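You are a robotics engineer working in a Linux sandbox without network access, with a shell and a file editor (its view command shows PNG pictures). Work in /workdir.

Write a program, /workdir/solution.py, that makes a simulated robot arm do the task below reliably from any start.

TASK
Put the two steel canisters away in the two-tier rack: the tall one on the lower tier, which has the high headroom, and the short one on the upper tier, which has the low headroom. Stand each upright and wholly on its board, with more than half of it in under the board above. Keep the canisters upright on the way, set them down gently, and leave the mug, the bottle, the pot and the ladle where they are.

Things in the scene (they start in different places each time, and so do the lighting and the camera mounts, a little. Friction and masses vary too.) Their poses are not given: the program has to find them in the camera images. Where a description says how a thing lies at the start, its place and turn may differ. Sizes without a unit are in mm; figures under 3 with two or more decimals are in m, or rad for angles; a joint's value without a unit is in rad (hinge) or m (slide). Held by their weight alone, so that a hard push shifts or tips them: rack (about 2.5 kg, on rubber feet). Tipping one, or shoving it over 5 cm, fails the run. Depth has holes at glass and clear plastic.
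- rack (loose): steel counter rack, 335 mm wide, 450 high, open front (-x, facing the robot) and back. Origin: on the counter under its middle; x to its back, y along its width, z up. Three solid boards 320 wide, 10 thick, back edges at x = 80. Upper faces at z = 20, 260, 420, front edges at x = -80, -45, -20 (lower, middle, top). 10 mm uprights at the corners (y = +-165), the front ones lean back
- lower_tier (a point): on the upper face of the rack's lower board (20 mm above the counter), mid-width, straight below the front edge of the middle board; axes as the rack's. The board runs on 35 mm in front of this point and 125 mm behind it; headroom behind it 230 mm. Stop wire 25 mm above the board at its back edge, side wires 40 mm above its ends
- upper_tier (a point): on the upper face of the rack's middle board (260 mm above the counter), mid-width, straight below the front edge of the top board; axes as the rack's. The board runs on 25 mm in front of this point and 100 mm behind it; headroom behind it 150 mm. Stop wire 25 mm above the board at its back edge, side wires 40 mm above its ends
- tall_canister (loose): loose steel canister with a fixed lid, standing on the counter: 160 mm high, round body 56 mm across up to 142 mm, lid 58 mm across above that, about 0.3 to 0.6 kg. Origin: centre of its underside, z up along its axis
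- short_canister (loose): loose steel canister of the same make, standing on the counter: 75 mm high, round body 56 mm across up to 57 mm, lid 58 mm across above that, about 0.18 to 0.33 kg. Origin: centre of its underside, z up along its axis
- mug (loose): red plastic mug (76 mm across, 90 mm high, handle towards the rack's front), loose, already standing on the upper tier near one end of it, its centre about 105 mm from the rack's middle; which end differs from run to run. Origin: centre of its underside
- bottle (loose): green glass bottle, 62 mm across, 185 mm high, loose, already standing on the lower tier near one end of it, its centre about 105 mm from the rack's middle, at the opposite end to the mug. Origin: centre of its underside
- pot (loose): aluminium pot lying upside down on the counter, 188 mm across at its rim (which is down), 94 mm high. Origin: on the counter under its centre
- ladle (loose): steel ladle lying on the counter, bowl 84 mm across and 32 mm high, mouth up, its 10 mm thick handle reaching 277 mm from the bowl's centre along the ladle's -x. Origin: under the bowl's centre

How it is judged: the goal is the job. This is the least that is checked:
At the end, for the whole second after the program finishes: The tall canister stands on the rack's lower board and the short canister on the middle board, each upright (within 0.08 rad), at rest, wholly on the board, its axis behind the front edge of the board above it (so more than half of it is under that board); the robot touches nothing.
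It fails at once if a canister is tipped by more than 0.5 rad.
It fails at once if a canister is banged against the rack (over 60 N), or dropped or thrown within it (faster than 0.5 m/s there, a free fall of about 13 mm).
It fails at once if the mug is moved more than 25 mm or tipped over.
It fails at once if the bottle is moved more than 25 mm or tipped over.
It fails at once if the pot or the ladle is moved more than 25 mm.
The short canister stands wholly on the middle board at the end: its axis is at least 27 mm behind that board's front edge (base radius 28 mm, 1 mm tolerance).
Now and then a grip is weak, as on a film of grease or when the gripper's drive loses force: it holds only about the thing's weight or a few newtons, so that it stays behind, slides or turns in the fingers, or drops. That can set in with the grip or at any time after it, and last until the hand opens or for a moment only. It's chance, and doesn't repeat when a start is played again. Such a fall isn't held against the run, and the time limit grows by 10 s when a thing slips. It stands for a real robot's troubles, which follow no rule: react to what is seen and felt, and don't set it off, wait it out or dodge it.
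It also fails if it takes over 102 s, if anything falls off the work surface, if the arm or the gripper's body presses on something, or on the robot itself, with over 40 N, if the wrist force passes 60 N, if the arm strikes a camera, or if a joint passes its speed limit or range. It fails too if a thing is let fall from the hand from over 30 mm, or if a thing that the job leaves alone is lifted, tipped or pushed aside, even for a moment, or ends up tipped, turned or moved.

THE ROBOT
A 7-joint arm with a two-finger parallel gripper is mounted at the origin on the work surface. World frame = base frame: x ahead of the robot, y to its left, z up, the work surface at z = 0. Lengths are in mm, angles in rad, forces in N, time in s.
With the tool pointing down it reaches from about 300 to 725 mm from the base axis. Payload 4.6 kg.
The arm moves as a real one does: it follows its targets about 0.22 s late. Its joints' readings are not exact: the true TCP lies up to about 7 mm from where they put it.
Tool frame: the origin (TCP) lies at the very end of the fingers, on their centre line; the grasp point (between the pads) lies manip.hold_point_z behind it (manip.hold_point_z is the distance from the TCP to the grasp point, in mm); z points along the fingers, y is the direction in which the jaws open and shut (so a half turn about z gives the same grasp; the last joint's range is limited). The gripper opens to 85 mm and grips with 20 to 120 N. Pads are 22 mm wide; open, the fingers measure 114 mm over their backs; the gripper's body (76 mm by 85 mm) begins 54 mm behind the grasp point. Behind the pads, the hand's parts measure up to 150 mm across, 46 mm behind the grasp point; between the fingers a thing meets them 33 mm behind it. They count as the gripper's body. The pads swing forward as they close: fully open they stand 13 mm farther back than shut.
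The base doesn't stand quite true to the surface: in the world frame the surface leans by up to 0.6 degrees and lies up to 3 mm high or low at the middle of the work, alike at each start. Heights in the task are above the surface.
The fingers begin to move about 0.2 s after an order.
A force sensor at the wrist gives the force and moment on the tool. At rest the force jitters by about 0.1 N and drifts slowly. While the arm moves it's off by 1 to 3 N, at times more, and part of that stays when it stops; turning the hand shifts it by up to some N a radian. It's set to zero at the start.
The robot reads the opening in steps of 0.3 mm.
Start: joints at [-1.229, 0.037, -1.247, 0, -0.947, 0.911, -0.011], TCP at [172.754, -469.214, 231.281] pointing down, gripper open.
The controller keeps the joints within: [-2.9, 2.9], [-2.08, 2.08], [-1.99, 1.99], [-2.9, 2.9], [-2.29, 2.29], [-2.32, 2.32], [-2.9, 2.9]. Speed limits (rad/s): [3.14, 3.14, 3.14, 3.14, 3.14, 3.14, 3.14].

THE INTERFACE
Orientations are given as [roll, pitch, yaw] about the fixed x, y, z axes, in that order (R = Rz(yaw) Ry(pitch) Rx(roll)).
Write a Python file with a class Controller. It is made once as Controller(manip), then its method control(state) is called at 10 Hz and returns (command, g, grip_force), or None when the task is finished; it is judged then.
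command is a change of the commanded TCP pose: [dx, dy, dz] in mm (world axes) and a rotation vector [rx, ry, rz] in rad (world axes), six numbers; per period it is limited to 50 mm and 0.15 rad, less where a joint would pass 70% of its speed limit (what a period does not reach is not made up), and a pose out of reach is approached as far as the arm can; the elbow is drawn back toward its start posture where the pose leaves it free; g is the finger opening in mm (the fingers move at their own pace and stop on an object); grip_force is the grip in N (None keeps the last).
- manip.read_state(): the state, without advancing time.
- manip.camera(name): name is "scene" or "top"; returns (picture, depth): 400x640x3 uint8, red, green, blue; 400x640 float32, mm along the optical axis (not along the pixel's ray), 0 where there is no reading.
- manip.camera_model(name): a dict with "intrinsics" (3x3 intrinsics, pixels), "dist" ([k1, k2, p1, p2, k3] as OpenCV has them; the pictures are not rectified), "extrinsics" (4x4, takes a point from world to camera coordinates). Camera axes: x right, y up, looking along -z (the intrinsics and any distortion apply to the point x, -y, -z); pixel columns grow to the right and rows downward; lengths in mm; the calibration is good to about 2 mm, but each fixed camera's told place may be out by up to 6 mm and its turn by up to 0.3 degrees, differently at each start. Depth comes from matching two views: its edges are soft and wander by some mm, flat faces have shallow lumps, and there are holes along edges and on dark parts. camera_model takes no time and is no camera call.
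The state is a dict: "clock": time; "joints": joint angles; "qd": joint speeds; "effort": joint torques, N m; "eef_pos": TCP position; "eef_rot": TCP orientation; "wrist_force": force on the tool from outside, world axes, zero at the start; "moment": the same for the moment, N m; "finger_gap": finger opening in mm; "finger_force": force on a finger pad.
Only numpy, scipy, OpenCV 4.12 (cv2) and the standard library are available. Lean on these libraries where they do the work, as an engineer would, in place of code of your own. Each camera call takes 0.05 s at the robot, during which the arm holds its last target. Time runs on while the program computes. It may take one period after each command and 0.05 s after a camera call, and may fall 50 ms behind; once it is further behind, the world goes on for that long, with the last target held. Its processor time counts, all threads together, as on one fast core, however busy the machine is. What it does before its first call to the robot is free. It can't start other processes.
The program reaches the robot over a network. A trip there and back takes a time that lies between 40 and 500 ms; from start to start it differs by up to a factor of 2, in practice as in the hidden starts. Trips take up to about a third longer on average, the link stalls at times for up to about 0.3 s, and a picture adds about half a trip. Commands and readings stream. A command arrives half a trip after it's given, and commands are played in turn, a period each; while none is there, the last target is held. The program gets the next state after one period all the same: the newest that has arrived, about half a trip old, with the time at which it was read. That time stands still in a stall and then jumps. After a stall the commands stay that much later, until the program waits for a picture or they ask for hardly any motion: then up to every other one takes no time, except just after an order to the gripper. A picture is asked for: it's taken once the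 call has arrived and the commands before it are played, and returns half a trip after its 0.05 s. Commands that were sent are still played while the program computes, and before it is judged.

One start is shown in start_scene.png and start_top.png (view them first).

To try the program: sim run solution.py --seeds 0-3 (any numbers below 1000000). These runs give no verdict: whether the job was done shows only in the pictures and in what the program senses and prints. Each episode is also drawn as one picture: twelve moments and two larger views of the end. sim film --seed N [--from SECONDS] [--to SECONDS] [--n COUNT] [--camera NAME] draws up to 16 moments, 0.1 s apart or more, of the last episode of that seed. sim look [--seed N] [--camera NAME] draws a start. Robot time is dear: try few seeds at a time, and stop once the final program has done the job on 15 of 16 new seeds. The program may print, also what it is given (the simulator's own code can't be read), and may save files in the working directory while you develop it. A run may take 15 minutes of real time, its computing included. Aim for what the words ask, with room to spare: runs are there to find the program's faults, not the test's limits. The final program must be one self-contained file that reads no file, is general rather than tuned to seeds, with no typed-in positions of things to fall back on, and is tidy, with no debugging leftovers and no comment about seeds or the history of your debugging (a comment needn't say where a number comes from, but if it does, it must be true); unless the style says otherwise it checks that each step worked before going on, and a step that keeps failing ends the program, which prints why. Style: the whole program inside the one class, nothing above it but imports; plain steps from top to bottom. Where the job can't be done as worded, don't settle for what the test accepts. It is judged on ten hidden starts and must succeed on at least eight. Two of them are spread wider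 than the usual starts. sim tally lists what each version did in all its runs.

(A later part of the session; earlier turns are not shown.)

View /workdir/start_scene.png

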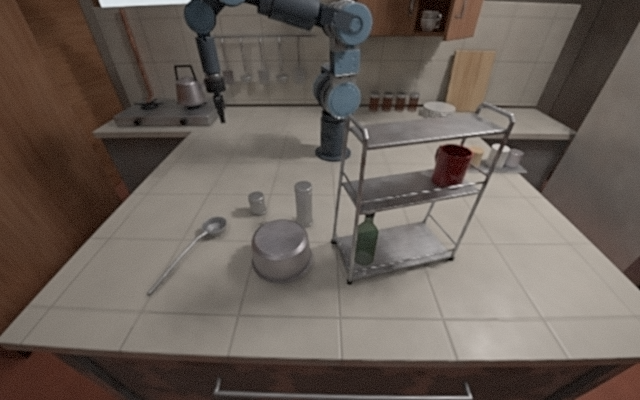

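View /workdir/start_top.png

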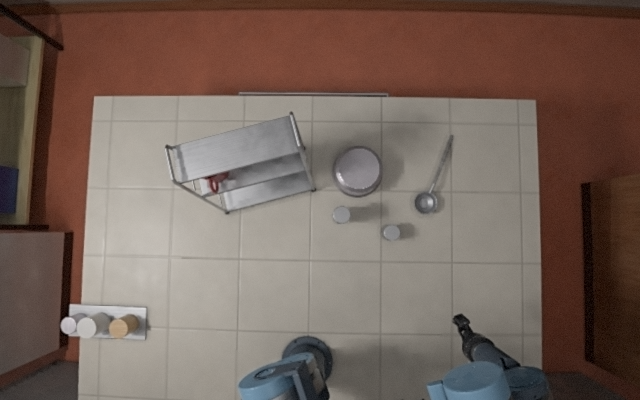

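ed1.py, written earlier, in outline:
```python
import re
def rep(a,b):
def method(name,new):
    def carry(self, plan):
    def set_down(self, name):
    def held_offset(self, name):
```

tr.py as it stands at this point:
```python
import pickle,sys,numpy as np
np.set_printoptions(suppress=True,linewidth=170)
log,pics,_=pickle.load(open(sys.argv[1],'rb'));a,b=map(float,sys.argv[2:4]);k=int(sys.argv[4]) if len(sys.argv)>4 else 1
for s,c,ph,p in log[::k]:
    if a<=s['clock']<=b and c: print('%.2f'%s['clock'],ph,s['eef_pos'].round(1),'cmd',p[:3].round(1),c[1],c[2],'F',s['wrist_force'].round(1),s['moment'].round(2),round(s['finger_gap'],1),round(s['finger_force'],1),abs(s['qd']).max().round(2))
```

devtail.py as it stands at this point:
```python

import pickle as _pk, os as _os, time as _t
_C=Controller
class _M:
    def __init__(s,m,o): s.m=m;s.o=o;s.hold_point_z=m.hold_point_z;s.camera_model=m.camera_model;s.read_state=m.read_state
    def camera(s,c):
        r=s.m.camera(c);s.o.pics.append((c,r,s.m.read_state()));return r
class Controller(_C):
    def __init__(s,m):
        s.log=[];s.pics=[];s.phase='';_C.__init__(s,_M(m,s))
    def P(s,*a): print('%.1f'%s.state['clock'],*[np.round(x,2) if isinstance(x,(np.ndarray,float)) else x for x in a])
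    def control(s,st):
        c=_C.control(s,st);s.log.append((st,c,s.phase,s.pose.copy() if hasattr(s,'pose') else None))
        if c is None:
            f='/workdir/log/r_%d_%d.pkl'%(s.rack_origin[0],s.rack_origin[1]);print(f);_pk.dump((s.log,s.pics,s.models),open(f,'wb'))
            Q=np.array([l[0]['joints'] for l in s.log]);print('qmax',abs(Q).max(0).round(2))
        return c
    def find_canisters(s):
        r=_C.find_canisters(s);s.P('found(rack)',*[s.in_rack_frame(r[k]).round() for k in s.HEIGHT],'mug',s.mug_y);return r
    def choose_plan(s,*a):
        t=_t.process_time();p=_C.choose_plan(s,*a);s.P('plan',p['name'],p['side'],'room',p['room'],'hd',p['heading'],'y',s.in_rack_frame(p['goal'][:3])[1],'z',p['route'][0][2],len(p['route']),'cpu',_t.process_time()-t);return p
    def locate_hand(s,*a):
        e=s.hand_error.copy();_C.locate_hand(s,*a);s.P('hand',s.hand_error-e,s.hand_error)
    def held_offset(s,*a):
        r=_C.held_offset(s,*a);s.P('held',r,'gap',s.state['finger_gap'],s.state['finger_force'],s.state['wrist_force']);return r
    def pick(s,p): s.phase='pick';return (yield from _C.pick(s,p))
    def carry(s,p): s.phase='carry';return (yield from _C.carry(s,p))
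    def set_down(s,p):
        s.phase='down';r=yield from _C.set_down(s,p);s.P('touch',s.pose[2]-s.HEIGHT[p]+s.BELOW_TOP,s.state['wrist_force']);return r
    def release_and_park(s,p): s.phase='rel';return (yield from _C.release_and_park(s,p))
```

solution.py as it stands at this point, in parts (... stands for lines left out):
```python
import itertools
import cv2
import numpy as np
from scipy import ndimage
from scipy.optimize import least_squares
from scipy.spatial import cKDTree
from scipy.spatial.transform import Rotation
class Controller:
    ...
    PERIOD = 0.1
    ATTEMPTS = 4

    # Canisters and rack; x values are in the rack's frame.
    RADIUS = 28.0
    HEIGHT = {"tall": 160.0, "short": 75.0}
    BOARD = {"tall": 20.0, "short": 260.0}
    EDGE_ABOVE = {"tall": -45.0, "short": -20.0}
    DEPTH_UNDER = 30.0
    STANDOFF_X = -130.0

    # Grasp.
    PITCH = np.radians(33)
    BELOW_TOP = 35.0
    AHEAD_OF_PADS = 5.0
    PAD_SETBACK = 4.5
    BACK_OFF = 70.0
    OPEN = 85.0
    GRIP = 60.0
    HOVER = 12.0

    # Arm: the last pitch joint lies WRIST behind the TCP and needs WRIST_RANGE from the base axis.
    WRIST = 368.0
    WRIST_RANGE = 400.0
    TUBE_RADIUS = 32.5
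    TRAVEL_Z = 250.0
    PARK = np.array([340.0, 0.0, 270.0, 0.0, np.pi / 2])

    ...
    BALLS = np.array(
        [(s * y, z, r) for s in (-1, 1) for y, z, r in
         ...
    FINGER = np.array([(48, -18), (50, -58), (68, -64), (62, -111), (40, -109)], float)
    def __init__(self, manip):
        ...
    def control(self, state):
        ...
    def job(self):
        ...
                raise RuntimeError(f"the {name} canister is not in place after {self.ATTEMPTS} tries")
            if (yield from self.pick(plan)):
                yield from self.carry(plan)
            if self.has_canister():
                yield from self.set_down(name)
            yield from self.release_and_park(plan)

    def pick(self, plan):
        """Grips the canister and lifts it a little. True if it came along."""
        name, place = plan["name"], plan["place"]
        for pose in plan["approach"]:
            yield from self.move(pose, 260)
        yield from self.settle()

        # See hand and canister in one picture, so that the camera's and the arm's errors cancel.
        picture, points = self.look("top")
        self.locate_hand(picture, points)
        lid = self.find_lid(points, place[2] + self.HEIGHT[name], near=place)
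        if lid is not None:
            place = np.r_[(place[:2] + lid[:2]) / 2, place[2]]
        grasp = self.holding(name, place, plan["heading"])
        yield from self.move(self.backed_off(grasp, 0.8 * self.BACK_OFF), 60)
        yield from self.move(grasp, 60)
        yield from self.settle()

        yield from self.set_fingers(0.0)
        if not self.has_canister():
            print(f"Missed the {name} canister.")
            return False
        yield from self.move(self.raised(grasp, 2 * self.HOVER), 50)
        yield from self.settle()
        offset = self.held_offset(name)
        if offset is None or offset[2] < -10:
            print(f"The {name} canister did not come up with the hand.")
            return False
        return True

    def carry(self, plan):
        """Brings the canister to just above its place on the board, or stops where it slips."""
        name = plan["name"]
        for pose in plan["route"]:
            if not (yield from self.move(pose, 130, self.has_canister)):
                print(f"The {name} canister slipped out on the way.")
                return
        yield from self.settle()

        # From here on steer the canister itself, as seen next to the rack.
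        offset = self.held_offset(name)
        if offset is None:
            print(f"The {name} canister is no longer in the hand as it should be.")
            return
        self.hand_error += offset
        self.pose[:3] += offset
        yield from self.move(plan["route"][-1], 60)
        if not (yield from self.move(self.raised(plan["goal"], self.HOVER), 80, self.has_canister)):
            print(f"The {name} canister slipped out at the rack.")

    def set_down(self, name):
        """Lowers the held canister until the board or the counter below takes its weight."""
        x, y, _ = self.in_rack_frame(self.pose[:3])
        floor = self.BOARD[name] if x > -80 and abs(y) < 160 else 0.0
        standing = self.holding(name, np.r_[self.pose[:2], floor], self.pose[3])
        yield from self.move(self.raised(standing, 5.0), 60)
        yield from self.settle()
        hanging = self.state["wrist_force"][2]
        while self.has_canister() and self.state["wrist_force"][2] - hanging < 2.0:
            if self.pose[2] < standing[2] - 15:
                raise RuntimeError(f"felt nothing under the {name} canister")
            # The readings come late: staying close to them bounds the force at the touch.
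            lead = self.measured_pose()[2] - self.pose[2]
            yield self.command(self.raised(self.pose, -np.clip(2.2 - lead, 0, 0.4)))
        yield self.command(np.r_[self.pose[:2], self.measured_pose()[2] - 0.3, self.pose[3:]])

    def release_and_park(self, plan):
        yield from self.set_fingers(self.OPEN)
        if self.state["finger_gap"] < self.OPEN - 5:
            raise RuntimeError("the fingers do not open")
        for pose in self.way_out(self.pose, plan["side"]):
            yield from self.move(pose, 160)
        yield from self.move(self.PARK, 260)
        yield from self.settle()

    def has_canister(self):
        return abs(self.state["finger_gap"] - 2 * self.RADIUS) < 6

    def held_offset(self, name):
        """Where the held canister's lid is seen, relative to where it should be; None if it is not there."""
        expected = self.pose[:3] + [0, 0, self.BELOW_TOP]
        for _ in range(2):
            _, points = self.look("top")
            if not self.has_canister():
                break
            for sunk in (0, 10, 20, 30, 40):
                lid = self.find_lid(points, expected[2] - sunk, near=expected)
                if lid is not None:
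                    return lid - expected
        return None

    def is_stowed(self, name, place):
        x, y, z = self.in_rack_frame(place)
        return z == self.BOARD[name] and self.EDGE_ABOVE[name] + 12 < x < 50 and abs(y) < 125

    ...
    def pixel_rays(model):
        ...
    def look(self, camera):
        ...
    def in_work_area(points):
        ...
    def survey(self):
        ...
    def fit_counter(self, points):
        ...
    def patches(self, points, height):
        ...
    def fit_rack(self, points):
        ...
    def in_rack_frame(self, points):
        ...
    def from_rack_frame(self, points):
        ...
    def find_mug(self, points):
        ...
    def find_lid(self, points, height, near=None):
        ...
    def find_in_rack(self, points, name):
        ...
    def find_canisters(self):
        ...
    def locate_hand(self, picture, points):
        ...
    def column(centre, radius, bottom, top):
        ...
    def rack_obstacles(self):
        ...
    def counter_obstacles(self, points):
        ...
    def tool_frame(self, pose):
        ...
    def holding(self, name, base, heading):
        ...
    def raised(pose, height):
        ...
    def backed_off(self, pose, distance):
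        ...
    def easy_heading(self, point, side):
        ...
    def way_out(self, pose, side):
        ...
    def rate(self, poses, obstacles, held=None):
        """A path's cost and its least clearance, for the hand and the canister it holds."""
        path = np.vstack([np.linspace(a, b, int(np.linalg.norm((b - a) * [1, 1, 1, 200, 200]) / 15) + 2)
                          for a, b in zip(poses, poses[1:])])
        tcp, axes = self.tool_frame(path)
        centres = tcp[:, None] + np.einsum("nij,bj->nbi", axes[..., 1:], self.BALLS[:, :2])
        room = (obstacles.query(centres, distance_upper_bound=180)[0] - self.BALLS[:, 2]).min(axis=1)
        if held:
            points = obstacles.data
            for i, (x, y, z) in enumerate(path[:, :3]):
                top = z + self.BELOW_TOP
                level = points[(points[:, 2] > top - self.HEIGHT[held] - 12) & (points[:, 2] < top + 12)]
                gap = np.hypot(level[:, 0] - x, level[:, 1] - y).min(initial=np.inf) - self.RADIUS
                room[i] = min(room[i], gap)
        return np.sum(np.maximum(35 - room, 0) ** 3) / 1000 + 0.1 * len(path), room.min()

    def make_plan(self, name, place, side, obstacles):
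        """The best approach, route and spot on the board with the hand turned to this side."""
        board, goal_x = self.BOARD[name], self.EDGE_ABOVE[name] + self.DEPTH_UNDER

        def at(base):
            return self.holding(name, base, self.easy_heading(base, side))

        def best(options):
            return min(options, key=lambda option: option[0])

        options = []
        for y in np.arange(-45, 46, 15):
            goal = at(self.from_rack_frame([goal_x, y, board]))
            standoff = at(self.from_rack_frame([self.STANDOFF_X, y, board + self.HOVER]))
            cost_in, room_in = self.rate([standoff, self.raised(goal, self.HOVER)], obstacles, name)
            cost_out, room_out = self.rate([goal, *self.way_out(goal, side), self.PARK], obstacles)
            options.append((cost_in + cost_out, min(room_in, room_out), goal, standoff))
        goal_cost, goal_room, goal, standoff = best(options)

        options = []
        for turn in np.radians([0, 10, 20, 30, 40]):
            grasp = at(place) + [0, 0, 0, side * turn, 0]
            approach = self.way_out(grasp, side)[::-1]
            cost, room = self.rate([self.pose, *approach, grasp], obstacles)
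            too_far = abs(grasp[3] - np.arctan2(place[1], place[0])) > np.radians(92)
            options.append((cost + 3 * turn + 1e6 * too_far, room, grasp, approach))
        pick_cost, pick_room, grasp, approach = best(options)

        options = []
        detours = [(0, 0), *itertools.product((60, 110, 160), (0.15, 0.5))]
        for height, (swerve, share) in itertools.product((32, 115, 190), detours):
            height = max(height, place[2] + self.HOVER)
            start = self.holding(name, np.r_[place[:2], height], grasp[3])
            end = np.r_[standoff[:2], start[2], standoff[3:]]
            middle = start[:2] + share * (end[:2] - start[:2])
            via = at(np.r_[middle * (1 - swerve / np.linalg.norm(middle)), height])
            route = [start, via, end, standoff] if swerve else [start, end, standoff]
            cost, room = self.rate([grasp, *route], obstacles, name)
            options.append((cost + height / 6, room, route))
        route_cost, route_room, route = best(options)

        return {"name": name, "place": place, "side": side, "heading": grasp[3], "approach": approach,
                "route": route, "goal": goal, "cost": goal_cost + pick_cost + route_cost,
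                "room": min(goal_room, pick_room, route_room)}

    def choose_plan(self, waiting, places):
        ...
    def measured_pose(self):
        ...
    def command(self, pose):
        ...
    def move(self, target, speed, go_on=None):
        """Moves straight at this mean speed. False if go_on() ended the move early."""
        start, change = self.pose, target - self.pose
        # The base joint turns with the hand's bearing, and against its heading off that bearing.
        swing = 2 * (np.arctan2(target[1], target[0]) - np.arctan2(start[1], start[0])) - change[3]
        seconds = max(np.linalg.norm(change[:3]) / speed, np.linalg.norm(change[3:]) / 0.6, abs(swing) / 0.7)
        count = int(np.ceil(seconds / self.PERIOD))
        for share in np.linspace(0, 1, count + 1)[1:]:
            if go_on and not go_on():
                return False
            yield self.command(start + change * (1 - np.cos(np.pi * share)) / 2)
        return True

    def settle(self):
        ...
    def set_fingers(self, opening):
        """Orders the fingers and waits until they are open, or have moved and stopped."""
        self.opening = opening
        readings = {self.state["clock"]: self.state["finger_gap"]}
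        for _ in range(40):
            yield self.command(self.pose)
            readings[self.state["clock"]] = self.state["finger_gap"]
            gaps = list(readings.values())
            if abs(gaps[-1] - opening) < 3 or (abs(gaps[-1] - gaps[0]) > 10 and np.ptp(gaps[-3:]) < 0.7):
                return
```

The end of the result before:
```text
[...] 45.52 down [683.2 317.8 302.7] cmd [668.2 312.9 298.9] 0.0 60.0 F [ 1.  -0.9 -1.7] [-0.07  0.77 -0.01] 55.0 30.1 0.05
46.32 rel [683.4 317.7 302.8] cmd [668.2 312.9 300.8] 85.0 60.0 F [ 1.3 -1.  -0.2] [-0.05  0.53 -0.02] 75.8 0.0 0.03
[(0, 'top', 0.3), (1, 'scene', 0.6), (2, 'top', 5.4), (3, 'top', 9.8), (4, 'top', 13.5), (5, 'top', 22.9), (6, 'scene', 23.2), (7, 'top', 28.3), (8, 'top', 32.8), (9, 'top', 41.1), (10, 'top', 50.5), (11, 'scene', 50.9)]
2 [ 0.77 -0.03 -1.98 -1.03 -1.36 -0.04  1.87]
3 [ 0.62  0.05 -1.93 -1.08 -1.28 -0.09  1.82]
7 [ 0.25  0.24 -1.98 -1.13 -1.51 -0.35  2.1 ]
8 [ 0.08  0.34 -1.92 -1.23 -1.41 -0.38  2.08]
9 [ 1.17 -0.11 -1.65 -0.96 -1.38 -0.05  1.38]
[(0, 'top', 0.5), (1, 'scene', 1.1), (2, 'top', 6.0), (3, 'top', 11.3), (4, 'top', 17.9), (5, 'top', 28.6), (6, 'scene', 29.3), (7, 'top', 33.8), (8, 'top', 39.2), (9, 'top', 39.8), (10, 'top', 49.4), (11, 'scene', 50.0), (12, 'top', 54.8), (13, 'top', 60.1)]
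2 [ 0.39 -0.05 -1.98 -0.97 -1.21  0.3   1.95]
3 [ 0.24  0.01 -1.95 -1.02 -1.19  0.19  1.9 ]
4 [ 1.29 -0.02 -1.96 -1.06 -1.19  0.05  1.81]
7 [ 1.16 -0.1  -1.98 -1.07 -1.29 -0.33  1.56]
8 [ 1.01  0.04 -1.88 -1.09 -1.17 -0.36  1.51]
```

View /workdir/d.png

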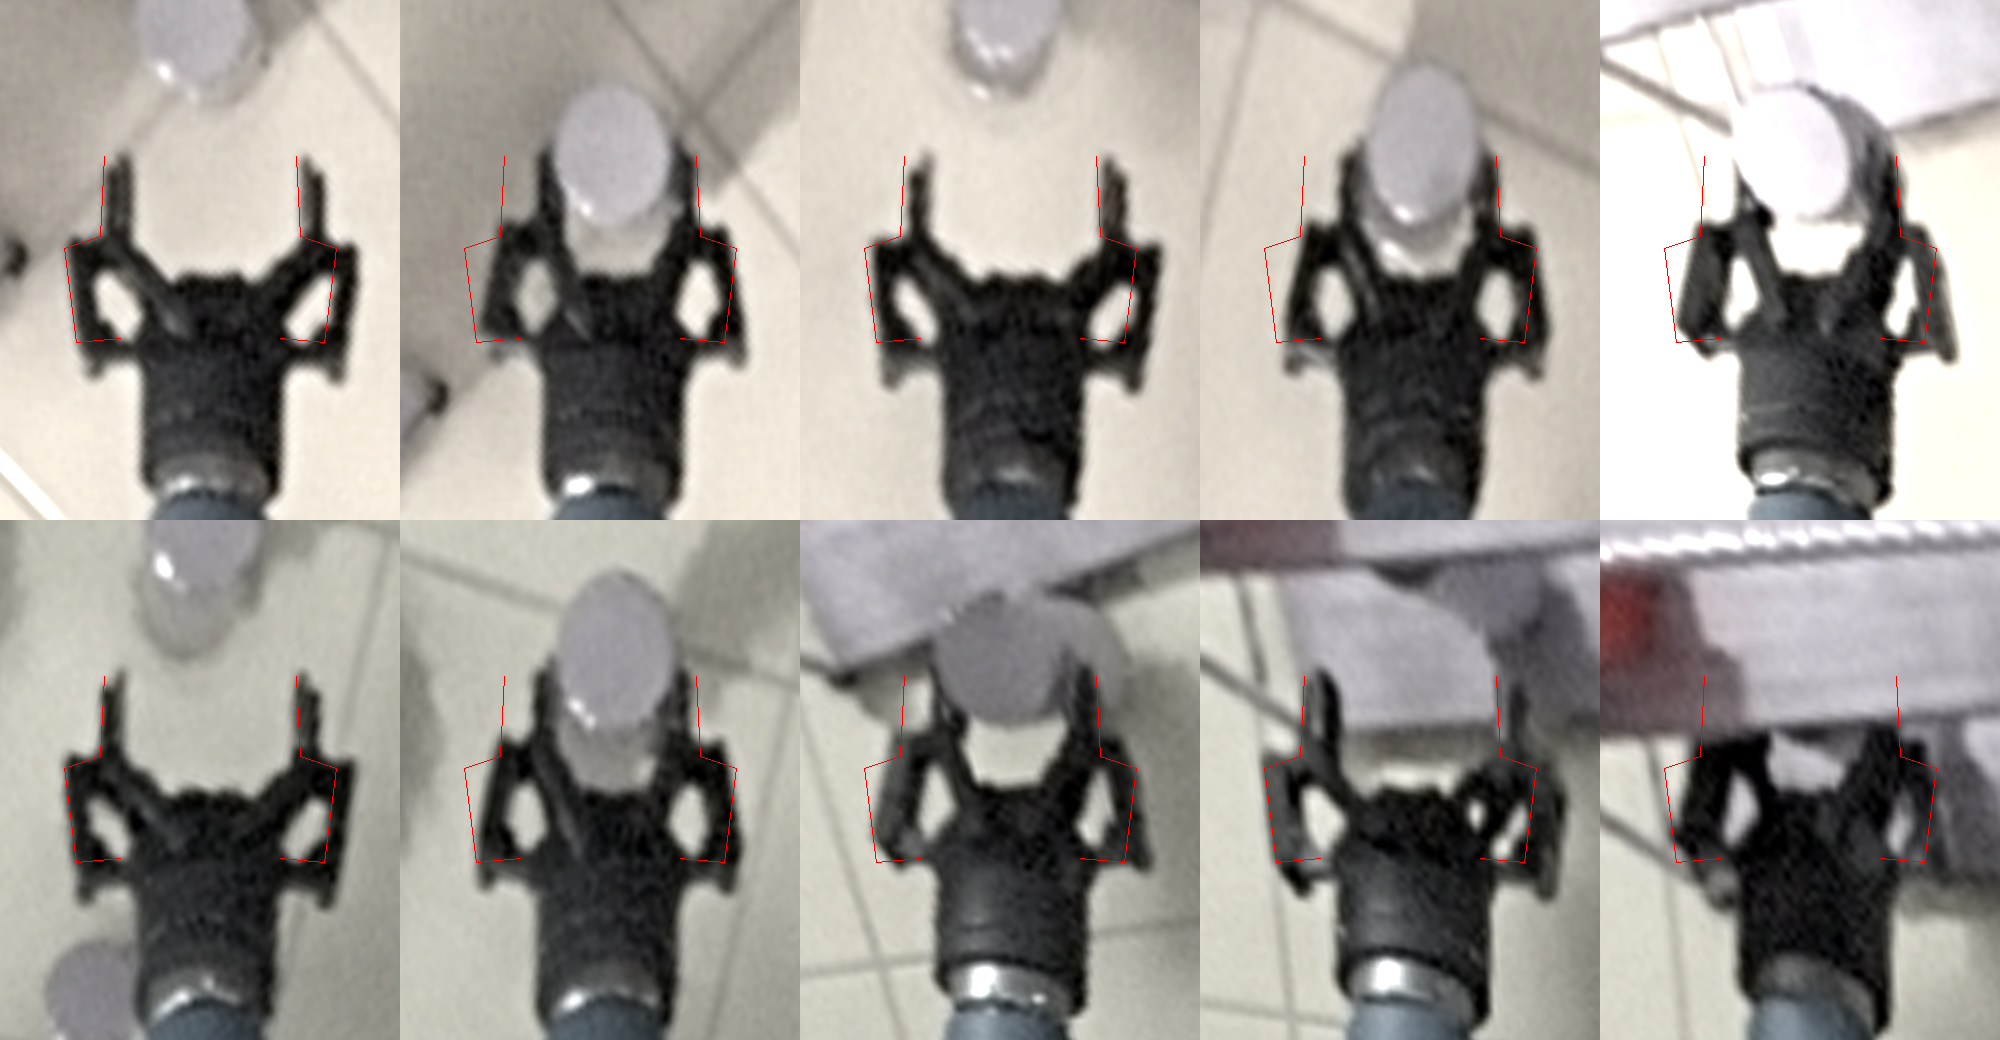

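```bash
cd /workdir; cat > ed3.py <<'E'
from ed1 import *
import ed1
method('pick','''
    def pick(self, plan):
        """Approaches the canister and takes hold of it. True if it came along."""
        name, place = plan["name"], plan["place"]
        for pose in plan["approach"]:
            yield from self.move(pose, 260)
        yield from self.settle()

        # See hand and canister in one picture, so that the camera's and the arm's errors cancel.
        picture, points = self.look("top")
        self.locate_hand(picture, points)
        lid = self.find_lid(points, self.HEIGHT[name], near=place)
        if lid is not None:
            place = np.r_[(place[:2] + lid[:2]) / 2, 0]
        grasp = self.holding(name, place, plan["heading"])
        yield from self.move(self.backed_off(grasp, 0.8 * self.BACK_OFF), 60)
        return (yield from self.take_hold(name, grasp)) or (yield from self.regrip(name))

    def take_hold(self, name, grasp):
        """Closes the fingers at this pose and lifts a little. True if the canister hangs firmly."""
        yield from self.move(grasp, 60)
        yield from self.settle()
        yield from self.set_fingers(0.0)
        if not self.has_canister():
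            return False
        yield from self.move(self.raised(grasp, 2 * self.HOVER), 50)
        yield from self.settle()
        if self.floor_below(name) > 0:
            # The board above hides the lid; it is checked once it is out in front of the rack.
            return self.is_firm()
        offset = self.held_offset(name)
        return offset is not None and np.linalg.norm(offset) < 10 and self.is_firm()

    def regrip(self, name):
        """Stands a poorly held canister on the counter and grips it anew. True if that worked."""
        print(f"The {name} canister is not held firmly.")
        if not self.has_canister():
            return False
        yield from self.set_down(name)
        yield from self.set_fingers(self.OPEN)
        lid = self.find_lid(self.look("top")[1], self.HEIGHT[name], near=self.pose)
        if lid is None:
            return False
        return (yield from self.take_hold(name, self.holding(name, np.r_[lid[:2], 0], self.pose[3])))
''')
rep('''        for pose in plan["route"]:
            if not (yield from self.move(pose, 130, self.has_canister)):
                print(f"The {name} canister slipped out on the way.")
                return
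''','''        low = self.HEIGHT[name] - self.BELOW_TOP + self.CARRY_HEIGHTS[0] + 1
        for pose in plan["route"]:
            # Just above the counter a weak grip is renewed; higher up the nearest rest is the board.
            can_rest = plan["place"][2] == 0 and max(self.pose[2], pose[2]) < low
            arrived = yield from self.move(pose, 130, self.is_firm if can_rest else self.has_canister)
            if not arrived and can_rest and (yield from self.regrip(name)):
                yield from self.move(np.r_[self.pose[:2], pose[2], self.pose[3:]], 60)
                arrived = yield from self.move(pose, 130, self.has_canister)
            if not arrived:
                print(f"The {name} canister slipped on the way.")
                return
''')
method('set_down','''
    def set_down(self, name):
        """Lowers the held canister until the board or the counter below takes its weight."""
        standing = self.holding(name, np.r_[self.pose[:2], self.floor_below(name)], self.pose[3])
        yield from self.settle()
        if self.pose[2] > standing[2] + 1.5 * self.HOVER:
            offset = self.held_offset(name)
            clear = 8 + (self.BELOW_TOP if offset is None else -offset[2])
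            yield from self.move(self.raised(standing, min(clear, self.pose[2] - standing[2])), 90)
            yield from self.settle()
        hanging = self.state["wrist_force"][2]
        for _ in range(150):
            if not self.has_canister() or self.state["wrist_force"][2] - hanging > 2.0:
                break
            if self.pose[2] < standing[2] - 10:
                print(f"Felt no touch, but the {name} canister is below the height at which it stands.")
                break
            # The readings come late: staying close to them bounds the force at the touch.
            lead = self.measured_pose()[2] - self.pose[2]
            yield self.command(self.raised(self.pose, -np.clip(2.6 - lead, 0, 0.5)))
        else:
            raise RuntimeError(f"cannot lower the {name} canister")
        yield self.command(np.r_[self.pose[:2], self.measured_pose()[2] - 0.3, self.pose[3:]])
''')
rep('''        if self.state["finger_gap"] < self.OPEN - 5:
            raise RuntimeError("the fingers do not open")
''','')
rep('''            if abs(gaps[-1] - opening) < 3 or (abs(gaps[-1] - gaps[0]) > 10 and np.ptp(gaps[-3:]) < 0.7):
                return
''','''            gripping = opening < gaps[-1] < gaps[0] - 10 and np.ptp(gaps[-3:]) < 0.7
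            if gripping or abs(gaps[-1] - opening) < 3:
                return
        raise RuntimeError("the fingers do not follow their order")
''')
rep('"""Orders the fingers and waits until they are open, or have moved and stopped."""','"""Orders the fingers and waits until they are there, or have closed on something."""')
rep('''    def held_offset(''','''    def is_firm(self):
        return self.has_canister() and self.state["finger_force"] > 0.7 * self.GRIP

    def floor_below(self, name):
        """The height of what the hand is over: the canister's board or the counter."""
        x, y, _ = self.in_rack_frame(self.pose[:3])
        return self.BOARD[name] if x > -80 and abs(y) < 160 else 0.0

    def held_offset(''')
rep("return z == self.BOARD[name] and","return abs(z - self.BOARD[name]) < 5 and")
rep("    HOVER = 12.0\n","    HOVER = 12.0\n    CARRY_HEIGHTS = (32.0, 115.0, 190.0)\n")
rep("itertools.product((32, 115, 190), detours)","itertools.product(self.CARRY_HEIGHTS, detours)")
rep("STANDOFF_X = -130.0","STANDOFF_X = -138.0")
rep("np.linalg.norm(change[3:]) / 0.6","np.linalg.norm(change[3:]) / 0.55")
rep('''        if held:
            points = obstacles.data
''','''        cost = 0.1 * len(path)
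        if held:
            wrist = tcp - self.WRIST * axes[..., 2]
            cost += 0.1 * np.sum(np.maximum(self.WRIST_RANGE - 30 - np.hypot(wrist[:, 0], wrist[:, 1]), 0))
            points = obstacles.data
''')
rep("return np.sum(np.maximum(35 - room, 0) ** 3) / 1000 + 0.1 * len(path), room.min()","return cost + np.sum(np.maximum(35 - room, 0) ** 3) / 1000, room.min()")
open('solution.py','w').write(ed1.s)
E
python3 ed3.py; OMP_NUM_THREADS=1 python3 synth.py 80 > s.txt; grep -E "no clear|v2\.[1-9]|v3|room +[0-9] |m0\.[0-2]" s.txt; grep -c z240 s.txt
cat >> devtail.py <<'E'
    def report(s):
        on=None
        for st,c,ph,p in s.log:
            w=c is not None and c[1]==0 and ph in('carry','down') and (st['finger_force']<55 or st['finger_gap']>55.2)
            if w and not on: print('  WEAK from %.1f'%st['clock'],ph,round(st['finger_force'],1),round(st['finger_gap'],1))
            on=w
E
sed -i "s/print('qmax',abs(Q).max(0).round(2))/print('qmax',abs(Q).max(0).round(2));s.report()/" devtail.py
cat solution.py devtail.py > dev.py; sim run dev.py --seeds 9-16
```

```text
0 | t s-1 room 27 z157 v1.7 app7   m0.70 out5   e2.4 T14 | s s-1 room  7 z 72 v1.4 app7   m0.53 route7 e1.5 T16
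5 | t s-1 room 27 z157 v2.3 app1   m0.63 app5   e1.5 T13 | s s+1 room 25 z 72 v1.5 app7   m0.62 route7 e2.1 T17
15 | t s-1 room 27 z157 v2.1 app1   m0.78 app5   e1.4 T12 | s s-1 room 32 z 72 v1.5 app7   m0.70 gr7    e1.5 T15
22 | t s-1 room 25 z157 v1.7 app1   m0.72 app7   e0.0 T13 | s s-1 room 32 z 72 v2.2 app7   m0.30 app5   e1.3 T17
27 | t s-1 room 28 z157 v2.1 app1   m0.75 app5   e0.0 T13 | s s-1 room 27 z 72 v1.4 park7  m0.65 route7 e1.7 T16
53 | no clear way to move the tall canister | {'tall': array([619.62495163, -30.9802386 ,   0.        ]), 'short': array([616.95366417, 222.05899141, 260.        ])}
54 | no clear way to move the tall canister | {'tall': array([549.99149965,  -3.34300651,   0.        ]), 'short': array([631.96640045, 174.21235274, 260.        ])}
59 | t s-1 room 28 z157 v2.1 app1   m0.70 app5   e2.0 T14 | s s-1 room 32 z 72 v1.5 app7   m0.64 gr7    e1.6 T15
60 | s s+1 room 23 z 72 v1.3 park7  m0.39 route7 e1.1 T18 | t s-1 room  9 z157 v1.7 park7  m0.71 route7 e0.5 T13
63 | t s-1 room 28 z157 v2.2 app1   m0.76 app5   e1.5 T13 | s s-1 room 32 z 72 v1.4 app7   m0.65 route7 e1.7 T16
65 | t s-1 room 26 z157 v1.8 park7  m0.75 route7 e0.2 T14 | s s-1 room 22 z 72 v2.1 app7   m0.57 app5   e2.9 T17
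67 | t s-1 room 22 z157 v2.1 app1   m0.69 app7   e1.6 T13 | s s+1 room 29 z 72 v1.6 app1   m0.64 route7 e1.8 T16
72 | t s+1 room 23 z157 v1.4 park7  m0.87 out5   e0.8 T14 | s s-1 room 29 z 72 v2.4 app7   m0.23 app5   e1.9 T16
75 | t s+1 room 24 z157 v1.4 park7  m0.87 out5   e0.7 T15 | s s-1 room 25 z 72 v2.5 app7   m0.23 app5   e2.1 T16
12
seed 9: ran (55.01 s, 1.06 s of it while the program computed)
  peaks (forces smoothed over 0.04 s; joint_speed as a share of its limit): {'wrist_N': 12.88, 'joint_speed': 0.51}
  printed:
    0.8 found(rack) [-162. -156.    0.] [-347. -208.    0.] mug 105.0
    0.8 plan tall 1 room 23.29 hd 0.39 y 45.0 z 157.0 3 cpu 0.56
    6.8 hand [ 8.48  5.67 -2.96] [  8.48   5.67 -10.67]
    11.3 held [ 0.18  2.71 -0.71] gap 54.2 63.52 [-2.27  2.02 -2.73]
    14.2 held [-2.38  2.95  0.27] gap 54.2 63.43 [-2.77  1.3  -2.67]
    20.1 touch 22.43 [-4.43  1.42  7.81]
    26.5 found(rack) [-7. 35. 20.] [-348. -206.    0.] mug 105.0
    26.5 plan short 1 room 31.45 hd 0.48 y -45.0 z 72.0 3 cpu 0.46
    31.3 hand [ 1.91 -2.39  0.93] [ 8.01  6.23 -9.47]
    36.1 held [-0.66  3.44 -1.63] gap 54.47 62.91 [-2.37  1.91 -1.81]
    41.6 held [-4.14 -0.92 -4.18] gap 54.47 62.92 [-2.7   1.63 -1.82]
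    47.7 touch 261.74 [-3.07  1.72  2.28]
    53.5 found(rack) [-7. 36. 20.] [ 17. -53. 260.] mug 105.0
    Both canisters stand in the rack.
    /workdir/log/r_703_94.pkl
    qmax [1.52 0.69 1.98 1.15 1.52 0.91 2.23]
seed 10: ran (56.85 s, 1.19 s of it while the program computed)
  peaks (forces smoothed over 0.04 s; joint_speed as a share of its limit): {'wrist_N': 13.12, 'joint_speed': 0.44}
  printed:
    0.7 found(rack) [-288. -181.    0.] [-228. -436.    0.] mug -105.0
    0.7 plan tall 1 room 20.42 hd 0.8 y -30.0 z 157.0 3 cpu 0.55
    7.2 hand [ 0.71  3.59 -2.62] [  0.71   3.59 -11.86]
    11.6 held [-0.34  3.29 -0.85] gap 54.47 63.16 [ 2.38 -0.79 -5.08]
    14.6 held [-3.97 -2.06 -2.19] gap 54.47 63.18 [ 2.14 -0.7  -4.96]
    20.3 touch 20.86 [ 0.86 -1.53  3.35]
    26.5 found(rack) [-12. -32.  20.] [-227. -437.    0.] mug -105.0
    26.5 plan short -1 room 28.56 hd -1.16 y 30.0 z 72.0 4 cpu 0.65
    31.9 hand [-0.34 -6.75  0.14] [ -3.6   -5.22 -13.91]
    36.5 held [-1.34  0.26 -1.75] gap 53.93 65.22 [ 0.09 -1.35 -2.26]
    43.2 held [ 6.33 -5.2  -1.8 ] gap 53.93 65.14 [ 0.8  -1.46 -2.26]
    49.3 touch 261.31 [ 0.59 -1.81  1.64]
    55.4 found(rack) [-12. -31.  20.] [ 15.  32. 260.] mug -105.0
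    Both canisters stand in the rack.
    /workdir/log/r_663_83.pkl
    qmax [1.59 0.68 1.99 1.36 1.71 0.91 2.22]
seed 11: ran (66.2 s, 1.23 s of it while the program computed)
  peaks (forces smoothed over 0.04 s; joint_speed as a share of its limit): {'wrist_N': 11.35, 'joint_speed': 0.48}
  printed:
    1.0 found(rack) [-230. -474.    0.] [-315. -594.    0.] mug 105.0
    1.0 plan tall -1 room 28.06 hd -1.42 y 45.0 z 157.0 4 cpu 0.64
    6.8 hand [-9.42 -4.55 -8.1 ] [ -9.42  -4.55 -13.99]
    12.1 held [-2.53 -1.27 -1.18] gap 54.2 63.29 [-0.7   2.82 -3.94]
    17.9 held [ 8.39 -3.81 -2.12] gap 54.2 63.24 [-1.65  0.44 -3.59]
    24.4 touch 22.37 [-2.3   0.18  2.52]
    30.8 found(rack) [-15.  51.  20.] [-318. -595.    0.] mug 105.0
    30.8 plan short -1 room 17.62 hd -1.7 y -45.0 z 72.0 4 cpu 0.54
    37.4 hand [-10.64   3.42   2.48] [-11.68  -4.95 -13.63]
    42.8 held [ 0.72  1.06 -0.79] gap 54.2 64.09 [-0.04  3.   -2.73]
    51.1 held [ 7.92 -4.22 -3.61] gap 54.2 64.11 [-1.64  1.42 -2.7 ]
    58.0 touch 263.31 [-2.36  0.51  1.59]
    64.6 found(rack) [-15.  52.  20.] [ 13. -37. 260.] mug 105.0
    Both canisters stand in the rack.
    /workdir/log/r_619_289.pkl
    qmax [1.35 0.76 1.97 1.14 1.51 0.91 2.36]
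seed 12: ran (57.9 s, 0.97 s of it while the program computed)
  peaks (forces smoothed over 0.04 s; joint_speed as a share of its limit): {'wrist_N': 12.81, 'joint_speed': 0.5}
  printed:
    0.8 found(rack) [-128. -344.    0.] [-240. -309.    0.] mug -105.0
    0.8 plan tall 1 room 15.7 hd 0.37 y -0.0 z 157.0 4 cpu 0.55
    6.5 hand [-0.12  7.46 -3.35] [-0.12  7.46 -9.46]
    11.2 held [-0.8   3.37 -2.14] gap 54.47 63.07 [ 1.31 -0.66 -3.66]
    15.3 held [-2.26 -2.99 -0.66] gap 54.47 63.09 [ 1.52 -0.13 -3.25]
    21.5 touch 19.02 [ 0.54 -0.97  2.58]
    28.2 found(rack) [-10.   4.  20.] [-239. -310.    0.] mug -105.0
    28.2 plan short -1 room 28.15 hd -1.51 y 30.0 z 72.0 3 cpu 0.49
    33.9 hand [-0.73 -4.29 -0.83] [ -3.11   0.19 -10.95]
    38.4 held [-0.5   1.53 -0.82] gap 54.2 63.47 [-0.31  0.12 -2.77]
    44.4 held [ 7.1  -5.45 -1.88] gap 54.2 63.34 [ 0.46 -0.62 -2.9 ]
    50.8 touch 261.07 [-0.72 -1.11  5.08]
    56.5 found(rack) [-9.  5. 20.] [ 12.  37. 260.] mug -105.0
    Both canisters stand in the rack.
    /workdir/log/r_595_150.pkl
    qmax [1.38 0.75 1.98 1.08 1.5  0.91 2.29]
seed 13: ran (60.13 s, 0.89 s of it while the program computed)
  peaks (forces smoothed over 0.04 s; joint_speed as a share of its limit): {'wrist_N': 16.19, 'joint_speed': 0.58}
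  printed:
    0.8 found(rack) [-178. -215.    0.] [-312. -414.    0.] mug -105.0
    0.8 plan tall -1 room 23.47 hd -1.05 y -45.0 z 157.0 3 cpu 0.54
    6.5 hand [ 3.03 -1.28  2.18] [ 3.03 -1.28 -9.23]
    11.5 held [-0.95  0.25 -1.8 ] gap 54.47 63.26 [-0.85  1.59 -5.79]
    14.4 held [ 0.28 -5.35 -1.29] gap 54.47 63.28 [-1.21  0.28 -5.38]
    20.8 touch 20.71 [-2.19 -0.9   1.6 ]
    27.4 found(rack) [-11. -37.  20.] [-313. -413.    0.] mug -105.0
    27.4 plan short -1 room 26.91 hd -1.68 y 45.0 z 72.0 4 cpu 0.49
    33.7 hand [-3.49  5.05 -1.66] [ -0.18  -1.58 -12.18]
    38.5 held [ 1.44 -0.34 -1.45] gap 54.2 63.9 [ 0.56  2.57 -4.39]
    45.9 held [ 6.64 -4.17 -4.32] gap 54.2 63.92 [-1.   -0.84 -4.27]
    52.6 touch 260.54 [-1.42 -2.52  0.59]
    58.6 found(rack) [-12. -37.  20.] [ 12.  51. 260.] mug -105.0
    Both canisters stand in the rack.
    /workdir/log/r_602_228.pkl
    qmax [1.36 0.81 1.98 1.13 1.54 0.91 2.41]
seed 14: ran (59.26 s, 1.01 s of it while the program computed)
  peaks (forces smoothed over 0.04 s; joint_speed as a share of its limit): {'wrist_N': 10.94, 'joint_speed': 0.45}
  printed:
    1.0 found(rack) [-342. -207.    0.] [-177. -116.    0.] mug 105.0
    1.0 plan tall 1 room 26.16 hd 0.58 y 45.0 z 157.0 4 cpu 0.46
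    7.2 hand [-2.23  5.72 -1.68] [-2.23  5.72 -8.33]
    12.5 held [-0.21  3.09 -1.91] gap 54.47 63.24 [ 0.98  0.52 -2.89]
    16.8 held [-4.24 -0.66 -1.2 ] gap 54.47 63.17 [ 0.56  0.39 -2.6 ]
    23.1 touch 22.96 [-0.19  0.34  2.03]
    30.1 found(rack) [-9. 43. 20.] [-180. -115.    0.] mug 105.0
    30.1 plan short 1 room 31.03 hd 0.66 y -30.0 z 72.0 3 cpu 0.46
    35.0 hand [3.96 1.81 1.02] [-2.52  6.86 -8.52]
    40.2 held [-0.18  2.89 -2.65] gap 54.47 63.26 [ 0.79  0.16 -2.79]
    44.5 held [-1.54  0.89 -2.63] gap 54.47 63.27 [ 0.67  0.3  -2.73]
    51.2 touch 263.0 [-0.43  0.22  3.21]
    57.7 found(rack) [-9. 43. 20.] [ 16. -34. 260.] mug 105.0
    Both canisters stand in the rack.
    /workdir/log/r_693_128.pkl
    qmax [1.54 0.62 1.98 1.14 1.45 0.91 2.14]
seed 15: ran (51.86 s, 1.56 s of it while the program computed)
  peaks (forces smoothed over 0.04 s; joint_speed as a share of its limit): {'wrist_N': 10.93, 'joint_speed': 0.49}
  printed:
    1.0 found(rack) [-259. -468.    0.] [-353. -588.    0.] mug 105.0
    1.0 plan tall -1 room 28.06 hd -1.43 y 45.0 z 157.0 4 cpu 0.55
    6.4 hand [-3.9  -1.01 -1.17] [ -3.9   -1.01 -13.03]
    11.6 held [-0.15 -1.54 -1.45] gap 54.2 63.78 [ 0.04 -0.58 -5.99]
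    17.2 held [ 8.2  -3.9  -1.64] gap 54.2 63.68 [-1.16 -0.57 -5.73]
    23.5 touch 21.57 [-2.87 -0.77  2.1 ]
    29.8 found(rack) [-14.  49.  20.] [-351. -588.    0.] mug 105.0
    29.8 plan short -1 room 21.79 hd -1.74 y -45.0 z 72.0 4 cpu 0.6
    36.6 hand [-10.49   3.89   0.53] [ -6.18  -1.03 -14.14]
    41.7 held None gap 0.0 0.0 [ 0.71 -1.04 -0.75]
    The short canister is not held firmly.
    49.9 found(rack) [-13.  49.  20.] [-365. -631.    0.] mug 105.0
    Stopped at 49.9 s: no clear way to move the short canister
    /workdir/log/r_628_315.pkl
    qmax [1.34 0.78 1.98 1.14 1.52 0.91 2.26]
seed 16: ran (59.53 s, 0.95 s of it while the program computed)
  peaks (forces smoothed over 0.04 s; joint_speed as a share of its limit): {'wrist_N': 11.22, 'joint_speed': 0.42}
  printed:
    1.1 found(rack) [-160.  -50.    0.] [-292. -339.    0.] mug -105.0
    1.1 plan tall 1 room 26.21 hd 0.76 y -30.0 z 157.0 3 cpu 0.45
    7.7 hand [-5.56 -3.94  0.63] [-5.56 -3.94 -7.95]
    12.9 held [-0.28  0.36 -1.54] gap 54.47 63.38 [ 1.81  3.29 -2.36]
    14.8 held [-1.79  2.83 -1.34] gap 54.47 63.37 [ 1.66  3.12 -1.98]
    21.0 touch 21.92 [0.72 2.37 4.07]
    27.6 found(rack) [ -8. -37.  20.] [-293. -338.    0.] mug -105.0
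    27.6 plan short -1 room 25.17 hd -1.26 y 15.0 z 72.0 3 cpu 0.48
    33.3 hand [ 0.71 -8.76 -3.35] [ -6.64  -9.87 -12.64]
    38.3 held [-0.86 -1.14 -1.53] gap 53.93 63.66 [-0.13 -0.02  0.33]
    45.0 held [ 5.59 -1.37 -4.73] gap 53.93 63.6 [1.13 0.68 0.23]
    51.7 touch 261.81 [0.72 1.19 6.04]
    58.0 found(rack) [ -8. -37.  20.] [ 16.  10. 260.] mug -105.0
    Both canisters stand in the rack.
    /workdir/log/r_709_92.pkl
    qmax [1.23 0.74 1.98 1.14 1.47 0.91 2.15]
seed 9 drawn, picture: /workdir/pics/film_28_9.png
seed 10 drawn, picture: /workdir/pics/film_28_10.png
seed 11 drawn, picture: /workdir/pics/film_28_11.png
seed 12 drawn, picture: /workdir/pics/film_28_12.png
seed 13 drawn, picture: /workdir/pics/film_28_13.png
seed 14 drawn, picture: /workdir/pics/film_28_14.png
seed 15 drawn, picture: /workdir/pics/film_28_15.png
seed 16 drawn, picture: /workdir/pics/film_28_16.png
8 run
```

```bash
cd /workdir; python3 tr.py log/r_628_315.pkl 38.5 43.5; sim film --seed 15 --from 39.6 --to 44 --n 12 --camera scene
```

View /workdir/pics/film_28_15.png

```text
38.50 pick [ 352.8 -322.4   37.4] cmd [ 348.3 -310.5   40. ] 85.0 60.0 F [ 0.5 -0.8 -0.4] [ 0.59 -0.08 -0.03] 84.9 0.0 0.04
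38.54 pick [ 352.7 -322.9   37. ] cmd [ 348.3 -310.5   40. ] 85.0 60.0 F [ 0.8 -0.6 -0.6] [ 0.59 -0.08 -0.02] 84.9 0.0 0.03
38.70 pick [ 352.5 -323.8   36.3] cmd [ 348.3 -310.5   40. ] 85.0 60.0 F [ 0.3 -0.9 -0.4] [ 0.6  -0.09 -0.02] 84.9 0.0 0.01
38.77 pick [ 352.5 -324.    36.2] cmd [ 348.3 -310.5   40. ] 0.0 60.0 F [ 0.5 -0.9 -0.6] [ 0.59 -0.08 -0.02] 84.9 0.0 0.0
38.88 pick [ 352.5 -324.1   36.2] cmd [ 348.3 -310.5   40. ] 0.0 60.0 F [ 0.5 -0.7 -0.7] [ 0.58 -0.09 -0.02] 84.9 0.0 0.0
39.00 pick [ 352.4 -324.2   36.2] cmd [ 348.3 -310.5   40. ] 0.0 60.0 F [ 0.4 -0.5 -0.5] [ 0.59 -0.08 -0.01] 84.9 0.0 0.0
39.11 pick [ 352.4 -324.2   36.2] cmd [ 348.3 -310.5   40. ] 0.0 60.0 F [ 0.7 -0.6 -0.4] [ 0.59 -0.08 -0.03] 84.9 0.0 0.0
39.20 pick [ 352.4 -324.2   36.1] cmd [ 348.3 -310.5   40. ] 0.0 60.0 F [ 0.6 -0.5 -0.5] [ 0.58 -0.08 -0.03] 84.9 0.0 0.0
39.27 pick [ 352.4 -324.2   36.1] cmd [ 348.3 -310.5   40. ] 0.0 60.0 F [ 0.6 -0.7 -0.5] [ 0.59 -0.08 -0.02] 84.9 0.0 0.0
39.36 pick [ 352.4 -324.2   36.1] cmd [ 348.3 -310.5   40. ] 0.0 60.0 F [ 0.3 -0.9 -0.8] [ 0.59 -0.08 -0.01] 84.4 0.0 0.0
39.49 pick [ 352.4 -324.2   36.1] cmd [ 348.3 -310.5   40. ] 0.0 60.0 F [ 0.5 -0.7 -0.6] [ 0.59 -0.1  -0.03] 67.0 0.0 0.0
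39.61 pick [ 352.2 -324.5   36.5] cmd [ 348.3 -310.5   40. ] 0.0 60.0 F [ 0.2 -0.2 -1.6] [ 0.75 -0.09 -0.06] 54.2 63.2 0.01
39.68 pick [ 352.3 -324.5   36.5] cmd [ 348.3 -310.5   40. ] 0.0 60.0 F [ 0.1 -0.4 -0.5] [ 0.63 -0.04 -0.06] 54.2 63.1 0.0
39.80 pick [ 352.3 -324.5   36.5] cmd [ 348.3 -310.5   42.3] 0.0 60.0 F [ 0.7 -1.2 -1.6] [ 0.7  -0.17  0.01] 54.5 52.6 0.0
39.89 pick [ 352.3 -324.5   36.5] cmd [ 348.3 -310.5   48.3] 0.0 60.0 F [ 0.7 -0.9 -1.4] [ 0.72 -0.15 -0.01] 55.5 14.7 0.0
40.01 pick [ 352.3 -324.5   36.5] cmd [ 348.3 -310.5   55.7] 0.0 60.0 F [ 0.6 -1.1 -1.5] [ 0.71 -0.15 -0.01] 55.5 13.9 0.0
40.09 pick [ 352.3 -324.5   36.5] cmd [ 348.3 -310.5   61.7] 0.0 60.0 F [ 0.7 -1.1 -1.5] [ 0.72 -0.16 -0.01] 55.5 13.8 0.0
40.20 pick [ 352.3 -324.5   36.5] cmd [ 348.3 -310.5   64. ] 0.0 60.0 F [ 0.8 -1.  -1.5] [ 0.72 -0.15  0.01] 55.5 13.8 0.0
40.31 pick [ 352.3 -324.5   36.5] cmd [ 348.3 -310.5   64. ] 0.0 60.0 F [ 0.2 -0.9 -1.9] [ 0.75 -0.12 -0.02] 55.5 13.8 0.01
40.40 pick [ 352.5 -324.6   37.8] cmd [ 348.3 -310.5   64. ] 0.0 60.0 F [ 0.5 -1.2 -2.1] [ 0.78 -0.13 -0.04] 55.5 13.9 0.06
40.50 pick [ 352.3 -324.7   41.5] cmd [ 348.3 -310.5   64. ] 0.0 60.0 F [ 0.9 -1.  -2.9] [ 0.86 -0.15 -0.  ] 55.5 13.9 0.12
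40.59 pick [ 351.8 -324.8   46.7] cmd [ 348.3 -310.5   64. ] 0.0 60.0 F [ 0.5 -0.9 -1.9] [ 0.82 -0.13 -0.03] 55.5 11.7 0.14
40.67 pick [ 352.1 -324.8   51.7] cmd [ 348.3 -310.5   64. ] 0.0 60.0 F [ 0.7  0.3 -1.9] [ 0.83 -0.1  -0.03] 55.3 4.3 0.12
40.80 pick [ 352.4 -324.7   57.1] cmd [ 348.3 -310.5   64. ] 0.0 60.0 F [ 0.4 -1.  -0.7] [ 0.59 -0.09 -0.02] 37.9 0.0 0.06
40.91 pick [ 352.5 -324.6   58.9] cmd [ 348.3 -310.5   64. ] 0.0 60.0 F [ 0.7 -0.6 -0.5] [ 0.61 -0.08 -0.03] 20.8 0.0 0.02
40.98 pick [ 352.5 -324.5   59.4] cmd [ 348.3 -310.5   64. ] 0.0 60.0 F [ 0.7 -0.8 -0.9] [ 0.6  -0.07 -0.02] 9.9 0.0 0.01
41.11 rel [ 352.5 -324.5   59.9] cmd [ 348.3 -310.5   64. ] 85.0 60.0 F [ 0.6 -0.9 -0.7] [ 0.61 -0.08 -0.03] 0.0 0.0 0.0
41.77 rel [ 352.6 -324.4   60.1] cmd [ 348.3 -310.5   64. ] 85.0 60.0 F [ 0.6 -0.9 -0.8] [ 0.62 -0.08 -0.01] 0.0 0.0 0.0
41.86 rel [ 352.6 -324.4   60.1] cmd [ 348.3 -310.5   64. ] 85.0 60.0 F [ 0.5 -0.8 -0.6] [ 0.61 -0.08 -0.02] 0.0 0.0 0.0
41.97 rel [ 352.6 -324.4   60.1] cmd [ 348.3 -310.5   64. ] 85.0 60.0 F [ 0.5 -0.9 -0.7] [ 0.59 -0.08 -0.01] 0.0 0.0 0.0
42.05 rel [ 352.6 -324.4   60.1] cmd [ 348.3 -310.5   64. ] 85.0 60.0 F [ 0.6 -1.  -0.7] [ 0.61 -0.08 -0.02] 0.0 0.0 0.0
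42.15 rel [ 352.6 -324.4   60.1] cmd [ 348.3 -310.5   64. ] 85.0 60.0 F [ 0.5 -1.  -0.5] [ 0.6  -0.07 -0.02] 0.0 0.0 0.0
42.26 rel [ 352.6 -324.4   60.1] cmd [ 348.3 -310.5   64. ] 85.0 60.0 F [ 0.6 -0.9 -0.7] [ 0.6  -0.08 -0.02] 7.2 0.0 0.0
42.31 rel [ 352.6 -324.4   60.1] cmd [ 348.3 -310.5   64. ] 85.0 60.0 F [ 0.5 -0.9 -0.9] [ 0.6  -0.07 -0.01] 14.7 0.0 0.0
42.45 rel [ 352.6 -324.4   60.1] cmd [ 348.3 -310.5   64. ] 85.0 60.0 F [ 0.7 -0.8 -0.6] [ 0.6  -0.07 -0.01] 35.8 0.0 0.0
42.57 rel [ 352.6 -324.4   60.1] cmd [ 348.3 -310.5   64. ] 85.0 60.0 F [ 0.7 -0.9 -0.6] [ 0.6  -0.07 -0.03] 53.1 0.0 0.0
42.65 rel [ 352.6 -324.4   60.1] cmd [ 348.3 -310.5   64. ] 85.0 60.0 F [ 0.6 -0.9 -0.5] [ 0.59 -0.07 -0.03] 65.4 0.0 0.0
42.76 rel [ 352.6 -324.4   60.1] cmd [ 348.3 -310.5   64. ] 85.0 60.0 F [ 0.8 -1.  -0.8] [ 0.6  -0.07 -0.03] 80.1 0.0 0.0
42.83 rel [ 352.6 -324.4   60.1] cmd [ 349.2 -305.    67.6] 85.0 60.0 F [ 0.8 -0.8 -0.7] [ 0.59 -0.08 -0.03] 84.9 0.0 0.0
42.96 rel [ 352.6 -324.4   60.1] cmd [ 351.7 -290.5   77.2] 85.0 60.0 F [ 0.6 -0.8 -0.7] [ 0.59 -0.07 -0.02] 84.9 0.0 0.0
43.00 rel [ 352.6 -324.4   60.1] cmd [ 354.8 -272.6   89. ] 85.0 60.0 F [ 0.7 -0.9 -0.8] [ 0.59 -0.08 -0.02] 84.9 0.0 0.0
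43.16 rel [ 352.6 -324.4   60.1] cmd [ 357.3 -258.2   98.5] 85.0 60.0 F [ 0.8 -1.  -0.8] [ 0.59 -0.07 -0.04] 84.9 0.0 0.0
43.23 rel [ 352.6 -324.4   60.1] cmd [ 358.3 -252.6  102.1] 85.0 60.0 F [ 0.8 -0.8 -0.7] [ 0.6  -0.07 -0.02] 84.9 0.0 0.0
43.37 rel [ 352.7 -324.    60.5] cmd [ 358.3 -252.6  105.7] 85.0 60.0 F [ 0.3 -1.5 -1. ] [ 0.59 -0.08 -0.03] 84.9 0.0 0.04
43.47 rel [ 353.3 -320.6   63. ] cmd [ 358.3 -252.6  116.2] 85.0 60.0 F [-0.2 -1.6 -1. ] [ 0.6  -0.07 -0.02] 84.9 0.0 0.14
picture: /workdir/pics/part_0_15.png
```

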